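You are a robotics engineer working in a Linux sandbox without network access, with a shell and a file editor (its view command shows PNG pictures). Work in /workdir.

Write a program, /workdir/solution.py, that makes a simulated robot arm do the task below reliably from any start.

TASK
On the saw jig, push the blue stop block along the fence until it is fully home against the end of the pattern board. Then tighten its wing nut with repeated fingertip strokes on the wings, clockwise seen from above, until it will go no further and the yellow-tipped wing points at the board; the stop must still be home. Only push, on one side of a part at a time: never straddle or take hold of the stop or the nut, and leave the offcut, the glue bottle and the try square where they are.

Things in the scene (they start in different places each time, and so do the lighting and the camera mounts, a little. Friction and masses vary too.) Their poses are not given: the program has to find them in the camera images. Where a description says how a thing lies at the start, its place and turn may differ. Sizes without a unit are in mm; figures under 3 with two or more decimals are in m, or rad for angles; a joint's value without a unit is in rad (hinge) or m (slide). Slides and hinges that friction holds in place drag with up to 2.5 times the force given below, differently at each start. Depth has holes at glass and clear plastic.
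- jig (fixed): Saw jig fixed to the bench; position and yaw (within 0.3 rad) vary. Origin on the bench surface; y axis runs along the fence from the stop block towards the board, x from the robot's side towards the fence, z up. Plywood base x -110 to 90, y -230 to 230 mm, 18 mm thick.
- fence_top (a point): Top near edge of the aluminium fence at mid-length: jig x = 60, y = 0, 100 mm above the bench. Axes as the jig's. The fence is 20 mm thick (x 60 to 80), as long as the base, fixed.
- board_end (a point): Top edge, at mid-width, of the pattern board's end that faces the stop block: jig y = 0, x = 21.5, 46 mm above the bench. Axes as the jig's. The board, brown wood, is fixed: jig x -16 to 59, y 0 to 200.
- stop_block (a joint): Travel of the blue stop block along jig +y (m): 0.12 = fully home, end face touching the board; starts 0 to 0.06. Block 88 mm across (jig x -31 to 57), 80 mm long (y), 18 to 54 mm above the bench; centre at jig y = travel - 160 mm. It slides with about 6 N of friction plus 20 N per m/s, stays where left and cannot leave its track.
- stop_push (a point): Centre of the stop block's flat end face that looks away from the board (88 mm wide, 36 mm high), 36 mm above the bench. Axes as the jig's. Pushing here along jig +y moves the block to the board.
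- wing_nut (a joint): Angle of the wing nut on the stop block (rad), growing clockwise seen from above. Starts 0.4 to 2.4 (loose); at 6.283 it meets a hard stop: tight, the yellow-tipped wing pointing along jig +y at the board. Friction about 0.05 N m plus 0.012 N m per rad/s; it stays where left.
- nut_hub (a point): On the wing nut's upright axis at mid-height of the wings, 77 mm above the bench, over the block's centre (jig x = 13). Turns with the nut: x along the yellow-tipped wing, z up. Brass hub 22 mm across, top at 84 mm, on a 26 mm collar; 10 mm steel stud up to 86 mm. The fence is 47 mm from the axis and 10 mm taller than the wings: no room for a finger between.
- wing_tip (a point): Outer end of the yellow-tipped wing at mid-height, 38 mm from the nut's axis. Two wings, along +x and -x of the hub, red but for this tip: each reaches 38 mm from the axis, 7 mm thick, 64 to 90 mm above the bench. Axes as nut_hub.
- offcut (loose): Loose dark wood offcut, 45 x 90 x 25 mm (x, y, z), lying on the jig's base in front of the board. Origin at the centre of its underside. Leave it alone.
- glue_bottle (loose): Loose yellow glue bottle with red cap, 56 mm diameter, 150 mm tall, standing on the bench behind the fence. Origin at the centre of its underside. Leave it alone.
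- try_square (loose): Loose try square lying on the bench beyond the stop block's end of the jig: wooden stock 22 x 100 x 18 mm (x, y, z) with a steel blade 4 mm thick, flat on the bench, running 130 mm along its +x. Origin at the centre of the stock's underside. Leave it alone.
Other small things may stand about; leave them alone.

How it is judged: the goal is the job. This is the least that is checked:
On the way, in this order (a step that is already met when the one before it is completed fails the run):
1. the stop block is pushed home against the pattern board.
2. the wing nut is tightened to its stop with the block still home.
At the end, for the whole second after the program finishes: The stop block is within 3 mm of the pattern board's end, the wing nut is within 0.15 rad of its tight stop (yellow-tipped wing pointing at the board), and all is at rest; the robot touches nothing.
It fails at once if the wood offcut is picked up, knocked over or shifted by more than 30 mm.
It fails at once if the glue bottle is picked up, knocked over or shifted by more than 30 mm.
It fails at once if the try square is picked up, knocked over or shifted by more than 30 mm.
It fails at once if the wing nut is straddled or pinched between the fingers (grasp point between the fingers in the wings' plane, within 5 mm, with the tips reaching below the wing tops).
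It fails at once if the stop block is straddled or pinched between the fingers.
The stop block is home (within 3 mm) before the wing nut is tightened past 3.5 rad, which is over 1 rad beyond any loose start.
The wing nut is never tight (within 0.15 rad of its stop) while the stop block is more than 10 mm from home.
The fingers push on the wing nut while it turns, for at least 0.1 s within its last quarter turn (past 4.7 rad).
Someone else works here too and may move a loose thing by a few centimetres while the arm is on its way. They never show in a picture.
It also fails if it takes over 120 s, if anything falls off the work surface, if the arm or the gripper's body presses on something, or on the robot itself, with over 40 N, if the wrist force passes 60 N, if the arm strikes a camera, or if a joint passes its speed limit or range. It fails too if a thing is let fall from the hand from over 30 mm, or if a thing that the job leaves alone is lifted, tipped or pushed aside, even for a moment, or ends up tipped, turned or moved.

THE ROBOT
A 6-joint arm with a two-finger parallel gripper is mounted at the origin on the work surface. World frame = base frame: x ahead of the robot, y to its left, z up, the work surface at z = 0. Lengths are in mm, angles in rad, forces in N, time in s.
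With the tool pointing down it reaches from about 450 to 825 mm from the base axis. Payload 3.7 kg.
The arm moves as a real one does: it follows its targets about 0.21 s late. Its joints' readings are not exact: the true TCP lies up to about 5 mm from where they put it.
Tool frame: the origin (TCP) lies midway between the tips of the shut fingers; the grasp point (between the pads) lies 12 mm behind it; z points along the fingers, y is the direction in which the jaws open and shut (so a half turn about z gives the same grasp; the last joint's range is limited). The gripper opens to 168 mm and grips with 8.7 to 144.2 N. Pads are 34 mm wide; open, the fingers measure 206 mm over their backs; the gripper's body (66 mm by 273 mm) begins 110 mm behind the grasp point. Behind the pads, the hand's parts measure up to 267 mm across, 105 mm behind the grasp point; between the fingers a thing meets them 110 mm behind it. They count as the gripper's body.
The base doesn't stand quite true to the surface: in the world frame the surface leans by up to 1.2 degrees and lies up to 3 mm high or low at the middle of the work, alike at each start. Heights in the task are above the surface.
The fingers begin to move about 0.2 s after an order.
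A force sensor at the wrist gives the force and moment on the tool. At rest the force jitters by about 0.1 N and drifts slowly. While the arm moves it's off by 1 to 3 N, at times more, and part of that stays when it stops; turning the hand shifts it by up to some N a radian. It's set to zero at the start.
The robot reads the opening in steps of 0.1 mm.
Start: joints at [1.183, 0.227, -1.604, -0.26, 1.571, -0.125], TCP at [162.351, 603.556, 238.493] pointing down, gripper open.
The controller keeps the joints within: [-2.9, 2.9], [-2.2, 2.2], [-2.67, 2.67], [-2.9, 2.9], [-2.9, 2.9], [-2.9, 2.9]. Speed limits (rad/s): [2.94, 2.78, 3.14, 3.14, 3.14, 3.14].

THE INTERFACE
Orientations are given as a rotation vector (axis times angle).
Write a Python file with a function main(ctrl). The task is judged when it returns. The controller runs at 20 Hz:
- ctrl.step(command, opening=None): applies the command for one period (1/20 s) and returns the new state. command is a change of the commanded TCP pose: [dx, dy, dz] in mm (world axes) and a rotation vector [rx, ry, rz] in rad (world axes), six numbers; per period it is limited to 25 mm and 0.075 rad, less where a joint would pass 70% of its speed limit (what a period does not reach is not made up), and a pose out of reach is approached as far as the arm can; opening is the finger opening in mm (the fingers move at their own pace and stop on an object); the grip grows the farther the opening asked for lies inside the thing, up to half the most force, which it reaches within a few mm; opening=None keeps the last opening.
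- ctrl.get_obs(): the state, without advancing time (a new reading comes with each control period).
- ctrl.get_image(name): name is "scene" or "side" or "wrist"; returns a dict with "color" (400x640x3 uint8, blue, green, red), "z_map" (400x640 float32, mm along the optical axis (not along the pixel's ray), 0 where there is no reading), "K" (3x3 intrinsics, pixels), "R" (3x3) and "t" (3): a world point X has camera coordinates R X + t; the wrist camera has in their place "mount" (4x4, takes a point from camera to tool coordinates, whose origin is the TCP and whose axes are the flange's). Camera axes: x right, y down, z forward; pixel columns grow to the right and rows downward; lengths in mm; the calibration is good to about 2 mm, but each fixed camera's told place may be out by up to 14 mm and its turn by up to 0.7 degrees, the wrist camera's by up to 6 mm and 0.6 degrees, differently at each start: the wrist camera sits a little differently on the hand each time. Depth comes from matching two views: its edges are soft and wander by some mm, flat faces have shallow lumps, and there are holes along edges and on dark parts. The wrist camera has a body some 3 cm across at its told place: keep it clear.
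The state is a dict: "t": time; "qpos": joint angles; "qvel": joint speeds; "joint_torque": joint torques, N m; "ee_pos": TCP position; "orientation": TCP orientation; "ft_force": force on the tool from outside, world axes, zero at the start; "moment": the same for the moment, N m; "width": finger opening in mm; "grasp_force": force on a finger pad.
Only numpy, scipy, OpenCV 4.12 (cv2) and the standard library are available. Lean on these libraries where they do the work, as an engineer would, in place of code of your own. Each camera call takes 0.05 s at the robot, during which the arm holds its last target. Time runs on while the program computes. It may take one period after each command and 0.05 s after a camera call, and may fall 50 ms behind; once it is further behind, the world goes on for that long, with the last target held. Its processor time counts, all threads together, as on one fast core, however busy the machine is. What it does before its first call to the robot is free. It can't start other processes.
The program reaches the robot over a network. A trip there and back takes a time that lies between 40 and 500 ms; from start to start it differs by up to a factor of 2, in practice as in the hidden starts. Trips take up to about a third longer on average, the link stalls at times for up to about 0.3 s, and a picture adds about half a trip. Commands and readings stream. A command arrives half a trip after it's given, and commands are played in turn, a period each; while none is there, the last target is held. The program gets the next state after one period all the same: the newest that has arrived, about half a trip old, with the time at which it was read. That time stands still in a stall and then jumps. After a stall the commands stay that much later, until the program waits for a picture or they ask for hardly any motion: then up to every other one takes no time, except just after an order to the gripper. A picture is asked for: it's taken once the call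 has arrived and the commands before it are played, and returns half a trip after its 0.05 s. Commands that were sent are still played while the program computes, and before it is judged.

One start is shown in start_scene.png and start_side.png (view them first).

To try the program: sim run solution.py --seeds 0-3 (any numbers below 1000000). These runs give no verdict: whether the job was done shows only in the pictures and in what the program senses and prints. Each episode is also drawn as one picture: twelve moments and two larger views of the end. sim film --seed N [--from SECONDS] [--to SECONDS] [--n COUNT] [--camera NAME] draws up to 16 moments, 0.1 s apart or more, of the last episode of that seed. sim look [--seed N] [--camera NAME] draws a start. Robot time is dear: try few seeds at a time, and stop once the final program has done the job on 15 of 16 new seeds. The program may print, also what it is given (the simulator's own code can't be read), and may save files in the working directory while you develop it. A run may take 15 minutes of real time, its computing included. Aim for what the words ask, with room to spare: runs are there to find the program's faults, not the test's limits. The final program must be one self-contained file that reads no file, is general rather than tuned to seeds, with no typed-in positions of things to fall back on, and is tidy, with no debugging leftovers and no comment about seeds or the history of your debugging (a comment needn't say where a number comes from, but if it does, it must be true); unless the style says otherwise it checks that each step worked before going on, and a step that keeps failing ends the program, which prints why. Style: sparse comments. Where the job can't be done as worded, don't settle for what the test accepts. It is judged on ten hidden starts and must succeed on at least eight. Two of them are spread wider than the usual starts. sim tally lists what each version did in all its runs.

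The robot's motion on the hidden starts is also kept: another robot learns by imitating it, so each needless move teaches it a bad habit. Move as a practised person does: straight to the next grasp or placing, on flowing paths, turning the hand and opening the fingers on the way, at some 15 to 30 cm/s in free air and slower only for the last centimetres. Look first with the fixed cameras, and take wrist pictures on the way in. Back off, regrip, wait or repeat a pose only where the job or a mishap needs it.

View /workdir/start_scene.png

View /workdir/start_side.png

```bash
cd /workdir; ls -la; sim --help; sim run --help; sim film --help; sim look --help; nproc; python3 -V
```

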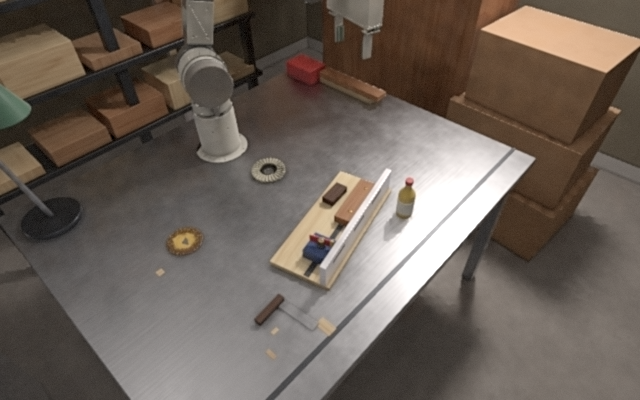

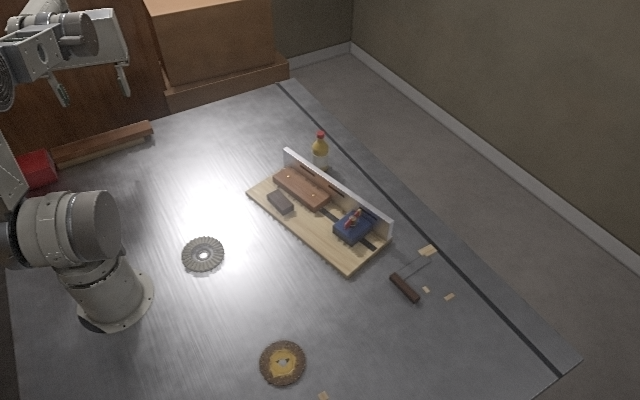

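```text
total 668
drwxr-xr-x  3 agent agent   4096 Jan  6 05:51 .
drwxr-xr-x 23 root  root    4096 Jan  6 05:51 ..
drwxr-xr-x  2 agent agent   4096 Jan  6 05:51 pics
-rw-r--r--  1 agent agent 339397 Jan  1  1970 start_scene.png
-rw-r--r--  1 agent agent 330886 Jan  1  1970 start_side.png
usage: sim [-h] {run,look,film,tally} ...

positional arguments:
  {run,look,film,tally}

options:
  -h, --help            show this help message and exit
usage: sim run [-h] [--seeds SEEDS] [--film] program

positional arguments:
  program

options:
  -h, --help     show this help message and exit
  --seeds SEEDS
  --film
usage: sim film [-h] [--seed SEED] [--from START] [--to STOP] [--n N]
                [--camera CAMERA]

options:
  -h, --help       show this help message and exit
  --seed SEED
  --from START
  --to STOP
  --n N
  --camera CAMERA
usage: sim look [-h] [--seed SEED] [--camera CAMERA]

options:
  -h, --help       show this help message and exit
  --seed SEED
  --camera CAMERA
4
Python 3.13.15
```

```bash
cd /workdir; mkdir -p d; cat > probe0.py <<'E'
import pickle, time, numpy as np
def main(ctrl):
    o=ctrl.get_obs(); print(o)
    D={'obs':o}
    for n in ('scene','side','wrist'):
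        D[n]=ctrl.get_image(n); print(n, ctrl.get_obs()['t'], {k:v for k,v in D[n].items() if k not in('color','z_map')})
    for i in range(30):
        o=ctrl.step([0]*6,0); print(round(o['t'],2),o['width'],end='; ')
    D['wrist2']=ctrl.get_image('wrist')
    pickle.dump(D,open('d/p0_%d.pkl'%(time.time()*1000),'wb'))
E
sim run probe0.py --seeds 0-2; ls d pics
```

```text
seed 0: ran (5.05 s)
  peaks (forces smoothed over 0.04 s; joint_speed as a share of its limit): {'wrist_N': 0.08, 'joint_speed': 0.0}
  printed:
    {'t': 0.0, 'qpos': array([ 1.18290562,  0.22722568, -1.60495316, -0.25952894,  1.57081198,
           -0.12510639]), 'qvel': array([ 1.65622789e-03, -1.10365588e-03, -3.34013952e-03, -1.23724276e-03,
           -2.18126080e-03,  3.03088841e-05]), 'joint_torque': array([-6.08146921e-01, -4.44281593e+01,  3.36826677e+01, -8.80900354e+00,
           -4.87951675e-02,  4.35533576e-03]), 'ee_pos': array([162.15757201, 603.1028712 , 237.5865278 ]), 'orientation': array([ 2.4926022 ,  1.91069138, -0.00252542]), 'ft_force': array([0., 0., 0.]), 'moment': array([-4.58963862e-05, -6.45776816e-04,  3.90637112e-04]), 'grasp_force': 0.0, 'width': 168.046}
    scene 0.4083 {'K': array([[422.58731554,   0.        , 322.48679153],
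           [  0.        , 422.58731554, 206.52811   ],
           [  0.        ,   0.        ,   1.        ]]), 'R': array([[ 0.73852724,  0.67407865, -0.01398159],
           [ 0.48051444, -0.54077672, -0.69041033],
           [-0.47295178,  0.50316848, -0.72328286]]), 't': array([-404.43782374, -235.93539638, 1689.37200041])}
    side 0.9583 {'K': array([[428.65617248,   0.        , 319.84726536],
           [  0.        , 428.65617248, 206.58773163],
           [  0.        ,   0.        ,   1.        ]]), 'R': array([[ 0.86432161, -0.50284818, -0.00958425],
           [-0.38186765, -0.64373417, -0.66316168],
           [ 0.32729994,  0.57684489, -0.74841481]]), 't': array([-536.61952658,  246.74394722, 1141.10769437])}
    wrist 1.5 {'K': array([[429.62708022,   0.        , 321.11205138],
           [  0.        , 429.62708022, 206.81106493],
           [  0.        ,   0.        ,   1.        ]]), 'mount': array([[-2.78511360e-05, -9.64666008e-01, -2.63475792e-01,
             8.89936577e+01],
           [ 9.99999547e-01, -2.77634855e-04,  9.10800124e-04,
             2.17211584e+01],
           [-9.51767982e-04, -2.63475647e-01,  9.64665578e-01,
            -2.20342604e+02],
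           [ 0.00000000e+00,  0.00000000e+00,  0.00000000e+00,
             1.00000000e+00]])}
    1.54 168.046; 1.6 168.046; 1.63 168.046; 1.7 168.046; 1.73 168.046; 1.79 168.046; 1.85 168.046; 1.9 168.046; 1.93 168.046; 2.0 168.046; 2.03 168.046; 2.1 163.666; 2.12 161.768; 2.17 154.76000000000002; 2.26 140.89; 2.28 137.094; 2.36 125.414; 2.4 118.84400000000001; 2.44 112.41999999999999; 2.5 103.368; 2.55 95.484; 2.61 86.43199999999999; 2.64 81.176; 2.7 72.124; 2.74 65.554; 2.8 56.501999999999995; 2.84 49.931999999999995; 2.88 44.822; 2.96 31.828000000000003; 3.0 25.258; 
seed 1: ran (6.12 s)
  peaks (forces smoothed over 0.04 s; joint_speed as a share of its limit): {'wrist_N': 0.08, 'joint_speed': 0.0}
  printed:
    {'t': 0.0, 'qpos': array([ 1.18290864,  0.22722844, -1.60495737, -0.25953194,  1.57081283,
           -0.12509841]), 'qvel': array([-7.21176387e-04,  5.72248332e-04, -2.83308017e-03,  5.05064297e-05,
            4.43431321e-03,  3.03004712e-03]), 'joint_torque': array([-6.05743081e-01, -4.44426953e+01,  3.36881541e+01, -8.80735732e+00,
           -3.65457352e-02,  1.02440857e-02]), 'ee_pos': array([162.1551533 , 603.10259947, 237.58321449]), 'orientation': array([ 2.49260592,  1.91068441, -0.00253147]), 'ft_force': array([0., 0., 0.]), 'moment': array([0.00748492, 0.00498966, 0.0028204 ]), 'grasp_force': 0.0, 'width': 168.046}
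    scene 0.5583 {'K': array([[422.58731554,   0.        , 322.48679153],
           [  0.        , 422.58731554, 206.52811   ],
           [  0.        ,   0.        ,   1.        ]]), 'R': array([[ 0.74543689,  0.66653172, -0.00770173],
           [ 0.46662618, -0.53004745, -0.70803228],
           [-0.47600826,  0.52419955, -0.70613807]]), 't': array([-415.10119859, -238.73480602, 1672.74609247])}
    side 1.3833 {'K': array([[428.65617248,   0.        , 319.84726536],
           [  0.        , 428.65617248, 206.58773163],
           [  0.        ,   0.        ,   1.        ]]), 'R': array([[ 0.84877534, -0.52803334, -0.02759019],
           [-0.41534913, -0.63353548, -0.65277706],
           [ 0.32720869,  0.56552063, -0.75704748]]), 't': array([-526.78037003,  269.63849238, 1145.7320714 ])}
    wrist 2.2167 {'K': array([[429.62708022,   0.        , 321.11205138],
           [  0.        , 429.62708022, 206.81106493],
           [  0.        ,   0.        ,   1.        ]]), 'mount': array([[-2.78511360e-05, -9.64666008e-01, -2.63475792e-01,
             8.89933758e+01],
           [ 9.99999547e-01, -2.77634855e-04,  9.10800124e-04,
             2.17238014e+01],
           [-9.51767982e-04, -2.63475647e-01,  9.64665578e-01,
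            -2.20342017e+02],
           [ 0.00000000e+00,  0.00000000e+00,  0.00000000e+00,
             1.00000000e+00]])}
    2.27 168.046; 2.33 168.046; 2.38 168.046; 2.44 168.046; 2.49 168.046; 2.54 168.046; 2.56 168.046; 2.6 168.046; 2.63 168.046; 2.68 168.046; 2.78 168.046; 2.83 168.046; 2.89 168.046; 2.94 168.046; 2.98 167.462; 3.02 162.79; 3.09 153.592; 3.14 146.0; 3.19 138.40800000000002; 3.24 130.524; 3.29 122.78599999999999; 3.34 115.048; 3.38 108.47800000000001; 3.43 100.74; 3.49 91.542; 3.52 87.74600000000001; 3.57 79.86200000000001; 3.63 69.49600000000001; 3.68 61.758; 3.73 53.873999999999995; 
seed 2: ran (6.02 s)
  peaks (forces smoothed over 0.04 s; joint_speed as a share of its limit): {'wrist_N': 0.08, 'joint_speed': 0.0}
  printed:
    {'t': 0.0, 'qpos': array([ 1.1829127 ,  0.22722854, -1.60495543, -0.25952922,  1.57080955,
           -0.12509599]), 'qvel': array([-0.0011499 , -0.00157422,  0.00228891,  0.001434  ,  0.00276848,
           -0.00249761]), 'joint_torque': array([-6.08107099e-01, -4.44524665e+01,  3.36822345e+01, -8.80922452e+00,
           -4.77893248e-02, -8.06366328e-03]), 'ee_pos': array([162.15362286, 603.1027862 , 237.58358167]), 'orientation': array([ 2.49260174,  1.91068446, -0.00253006]), 'ft_force': array([0., 0., 0.]), 'moment': array([-0.0001149,  0.0010874,  0.00082  ]), 'grasp_force': 0.0, 'width': 168.046}
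    scene 0.5167 {'K': array([[422.58731554,   0.        , 322.48679153],
           [  0.        , 422.58731554, 206.52811   ],
           [  0.        ,   0.        ,   1.        ]]), 'R': array([[ 0.73635058,  0.67592054, -0.03031909],
           [ 0.47509065, -0.54843206, -0.68812146],
           [-0.48174339,  0.49229433, -0.72496179]]), 't': array([-404.96931926, -253.24663161, 1677.96095677])}
    side 1.35 {'K': array([[428.65617248,   0.        , 319.84726536],
           [  0.        , 428.65617248, 206.58773163],
           [  0.        ,   0.        ,   1.        ]]), 'R': array([[ 0.84916238, -0.52812624,  0.0024359 ],
           [-0.40081579, -0.64745244, -0.64819136],
           [ 0.343904  ,  0.54944336, -0.76147359]]), 't': array([-553.20551572,  272.15432676, 1148.63190968])}
    wrist 2.1583 {'K': array([[429.62708022,   0.        , 321.11205138],
           [  0.        , 429.62708022, 206.81106493],
           [  0.        ,   0.        ,   1.        ]]), 'mount': array([[-2.78511360e-05, -9.64666008e-01, -2.63475792e-01,
             8.89947714e+01],
           [ 9.99999547e-01, -2.77634855e-04,  9.10800124e-04,
             2.17329769e+01],
           [-9.51767982e-04, -2.63475647e-01,  9.64665578e-01,
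            -2.20344214e+02],
           [ 0.00000000e+00,  0.00000000e+00,  0.00000000e+00,
             1.00000000e+00]])}
    2.21 168.046; 2.26 168.046; 2.31 168.046; 2.36 168.046; 2.41 168.046; 2.46 168.046; 2.51 168.046; 2.53 168.046; 2.58 168.046; 2.66 168.046; 2.67 168.046; 2.73 168.046; 2.79 168.046; 2.84 168.046; 2.89 167.754; 2.96 161.768; 3.01 154.76000000000002; 3.05 148.62800000000001; 3.09 142.204; 3.15 133.152; 3.2 125.414; 3.26 116.362; 3.31 108.47800000000001; 3.36 100.74; 3.41 92.856; 3.45 86.43199999999999; 3.5 78.54799999999999; 3.57 68.18199999999999; 3.59 64.24000000000001; 3.64 56.501999999999995; 
seed 0 drawn, picture: /workdir/pics/film_3_0.png
seed 1 drawn, picture: /workdir/pics/film_3_1.png
seed 2 drawn, picture: /workdir/pics/film_3_2.png
3 run
d:
p0_1799214752947.pkl
p0_1799214753231.pkl
p0_1799214753339.pkl

pics:
film_3_0.png
film_3_1.png
film_3_2.png
```

```bash
cd /workdir; cat > v.py <<'E'
import pickle,glob,numpy as np,cv2
fs=sorted(glob.glob('d/p0_*'))
rows=[]
def cloud(im):
    z=im['z_map'];K=im['K'];v,u=np.mgrid[:400,:640]
    P=np.stack([(u-K[0,2])/K[0,0]*z,(v-K[1,2])/K[1,1]*z,z],-1)
    return (P-im['t'])@im['R']
for f in fs:
    D=pickle.load(open(f,'rb'));r=[]
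    for n in('scene','side'):
        im=D[n];P=cloud(im)
        h=cv2.applyColorMap(np.clip((P[...,2]+20)*255/140,0,255).astype('u1'),cv2.COLORMAP_TURBO);h[im['z_map']==0]=0
        s=np.s_[120:340,200:480]
        r+=[cv2.resize(im['color'][s],None,fx=1.7,fy=1.7),cv2.resize(h[s],None,fx=1.7,fy=1.7,interpolation=0)]
    rows.append(np.hstack(r))
cv2.imwrite('a.png',np.vstack(rows))
D=pickle.load(open(fs[0],'rb'))
cv2.imwrite('b.png',np.hstack([D['wrist']['color'],D['wrist2']['color']]))
E
python3 v.py
```

View /workdir/a.png

View /workdir/b.png

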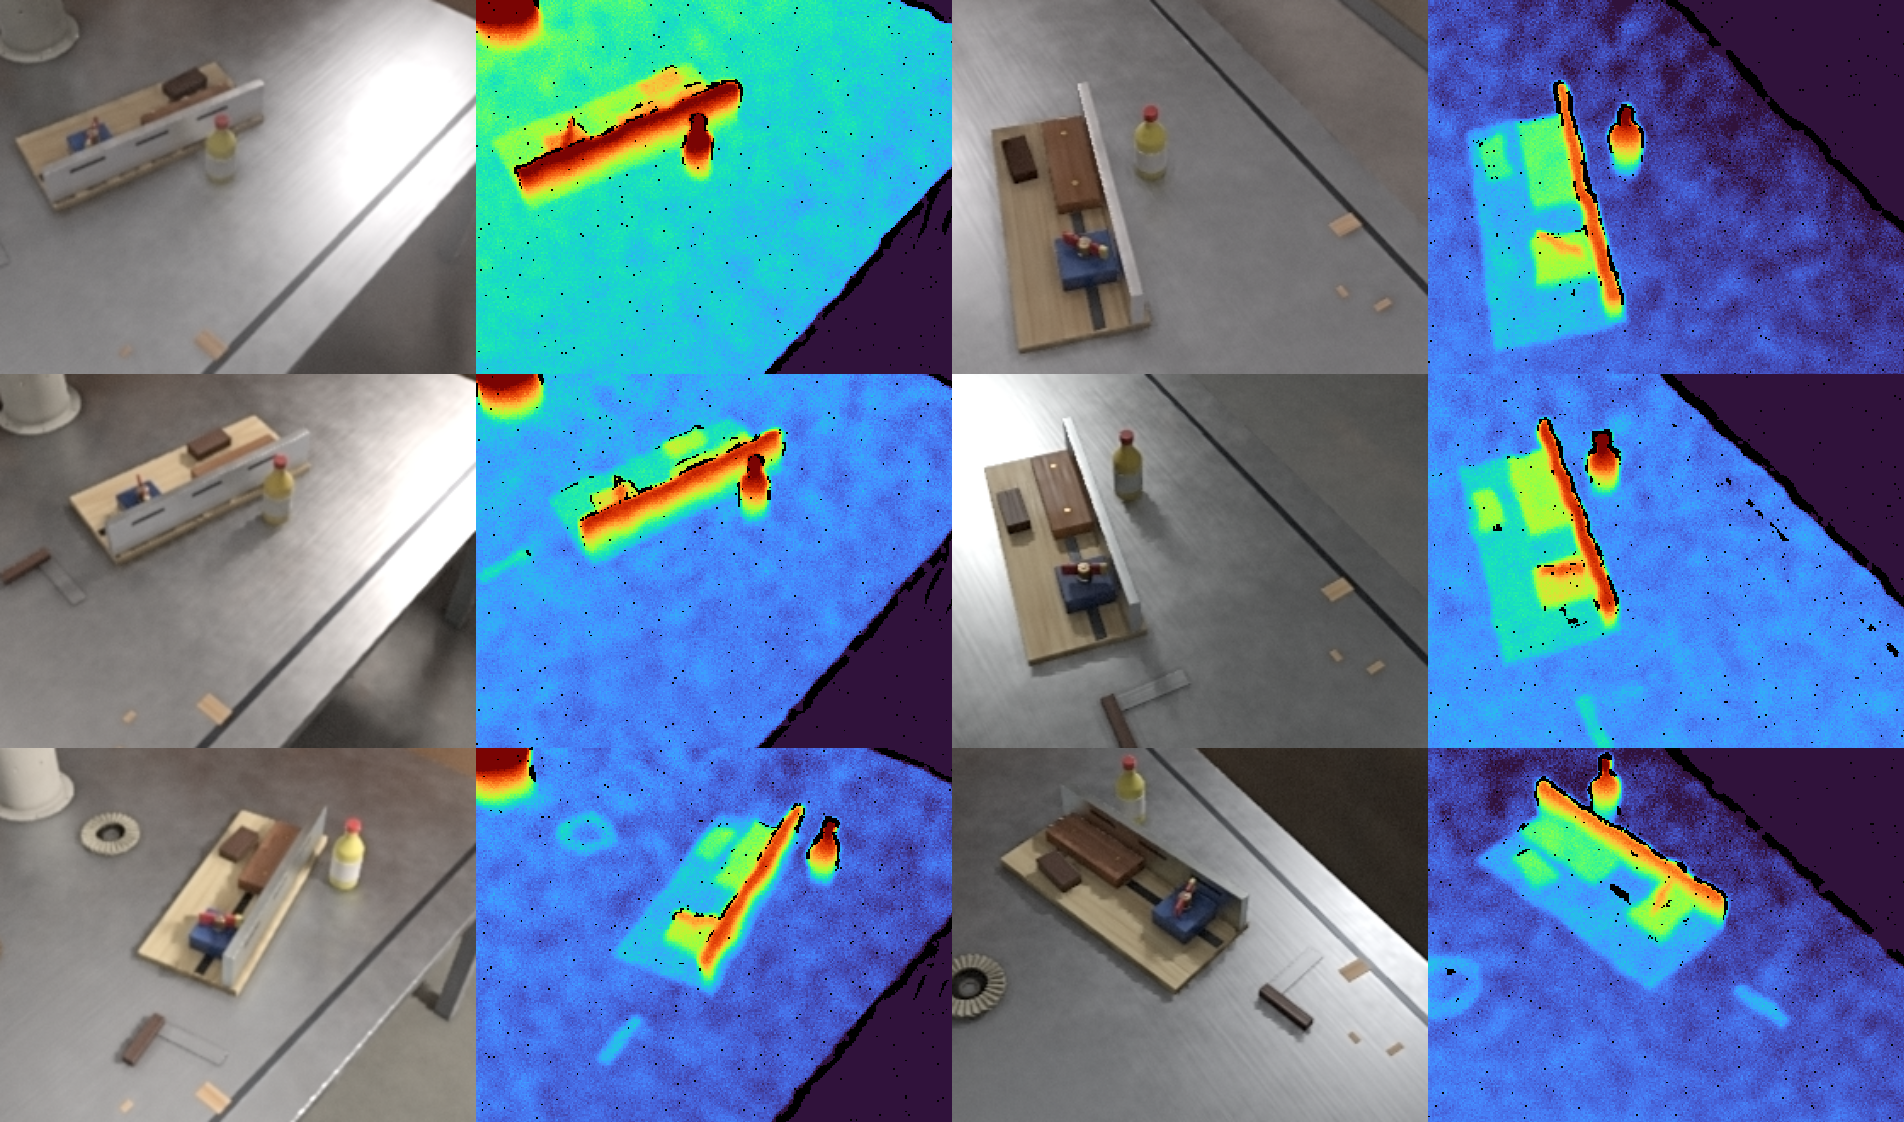

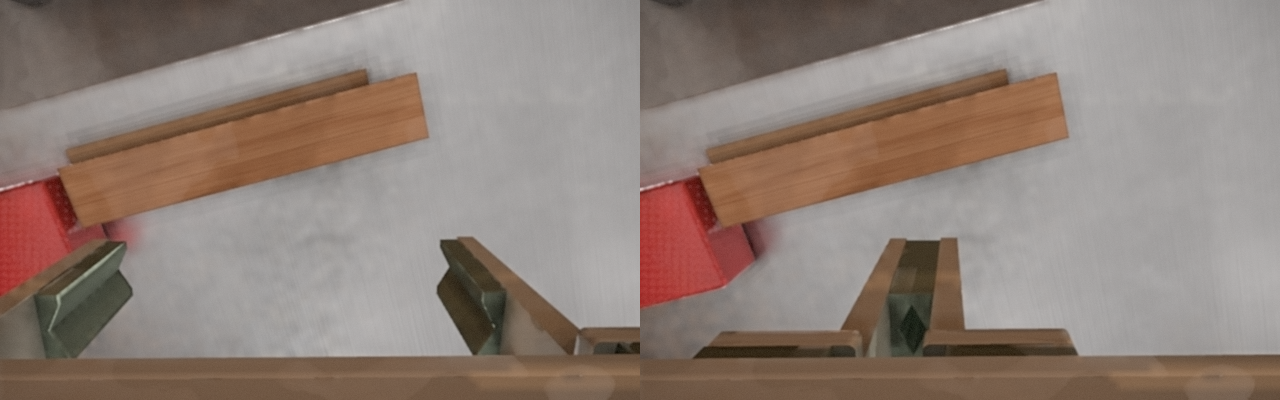

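```bash
cd /workdir; cat > probe1.py <<'E'
import pickle, time, numpy as np, cv2
from scipy.spatial.transform import Rotation as Rot
from scipy.optimize import least_squares
def cloud(im):
    z=im['z_map'];K=im['K'];v,u=np.mgrid[:400,:640]
    return np.stack([(u-K[0,2])/K[0,0]*z,(v-K[1,2])/K[1,1]*z,z],-1)
def coarse(im):
    P=(cloud(im)-im['t'])@im['R']; ok=im['z_map']>0
    r=np.hypot(P[...,0],P[...,1]); ok&=(r>250)&(r<1000)&(P[...,0]>100)
    Q=P[ok&(abs(P[...,2])<50)][::20]; A=np.c_[Q[:,:2],np.ones(len(Q))]
    c=least_squares(lambda c:A@c-Q[:,2],[0,0,np.median(Q[:,2])],jac=lambda c:A,loss='cauchy',f_scale=3).x
    h=P[...,2]-P[...,:2]@c[:2]-c[2]
    hsv=cv2.cvtColor(im['color'],cv2.COLOR_BGR2HSV)
    b=ok&(h>25)&(h<75)&(abs(hsv[...,0].astype(int)-110)<15)&(hsv[...,1]>70)
    blk=np.median(P[b],0)
    F=P[ok&(h>75)&(h<115)][:,:2]; F=F[np.linalg.norm(F-blk[:2],axis=1)<450]
    best=(0,)
    for a in np.arange(0,2*np.pi,.02):
        d=(F-blk[:2])@[np.cos(a),np.sin(a)];m=abs(d-55)<14
        if m.sum()>best[0]:best=(m.sum(),a,m)
    vx,vy,x0,y0=cv2.fitLine(F[best[2]].astype('f4'),cv2.DIST_HUBER,0,.01,.01).ravel()
    a=np.arctan2(-vx,vy); a+=np.pi*(np.cos(a-best[1])<0)
    return blk,(a+np.pi)%(2*np.pi)-np.pi
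def main(ctrl):
    o=ctrl.step([0]*6,0)
    D={n:ctrl.get_image(n) for n in('side','scene')}
    blk,a=coarse(D['side']);print(blk,a)
    Rj=Rot.from_euler('z',a);Rg=Rj*Rot.from_euler('x',np.pi)
    p=o['ee_pos'].copy();R=Rot.from_rotvec(o['orientation'])
    def go(q,n):
        nonlocal p,R
        dr=(Rg*R.inv()).as_rotvec();s=np.linspace(0,1,n+1);s=np.diff(s**3*(10-15*s+6*s*s))
        for k in s: ctrl.step(np.r_[(q-p)*k,dr*k])
        p=q;R=Rg
        for k in range(10): ctrl.step([0]*6)
    for i,(off,z,n) in enumerate([([-5,-70,0],200,70),([-5,-70,0],135,16),([-30,0,0],135,16)]):
        q=blk+Rj.apply(off);q[2]=z;go(q,n)
        D['w%d'%i]=ctrl.get_image('wrist');D['o%d'%i]=o=ctrl.get_obs();print(q,o['ee_pos'],o['qpos'],o['ft_force'])
    pickle.dump(D,open('d/p1_%d.pkl'%(time.time()*1000),'wb'))
if __name__=='__main__':
    import glob
    for f in sorted(glob.glob('d/p0*')):
        D=pickle.load(open(f,'rb'));print(coarse(D['side']),coarse(D['scene']))
E
python3 probe1.py
```

```text
(array([ 386.82107275, -186.15509465,   48.83604594]), np.float64(-0.29390284419059753)) (array([ 380.8150796 , -181.69864018,   81.90124067]), np.float64(-0.3587627112865448))
(array([ 455.38997016, -104.47377936,   58.14771244]), np.float64(-0.23929353058338165)) (array([427.60095505, -91.35616249,  62.6793228 ]), np.float64(-0.30033671855926514))
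(array([634.78141926, -88.21999617,  46.01436254]), np.float64(0.2727269252114972)) (array([649.26350088, -96.76341602,  51.18945381]), np.float64(0.2704085429483136))
```

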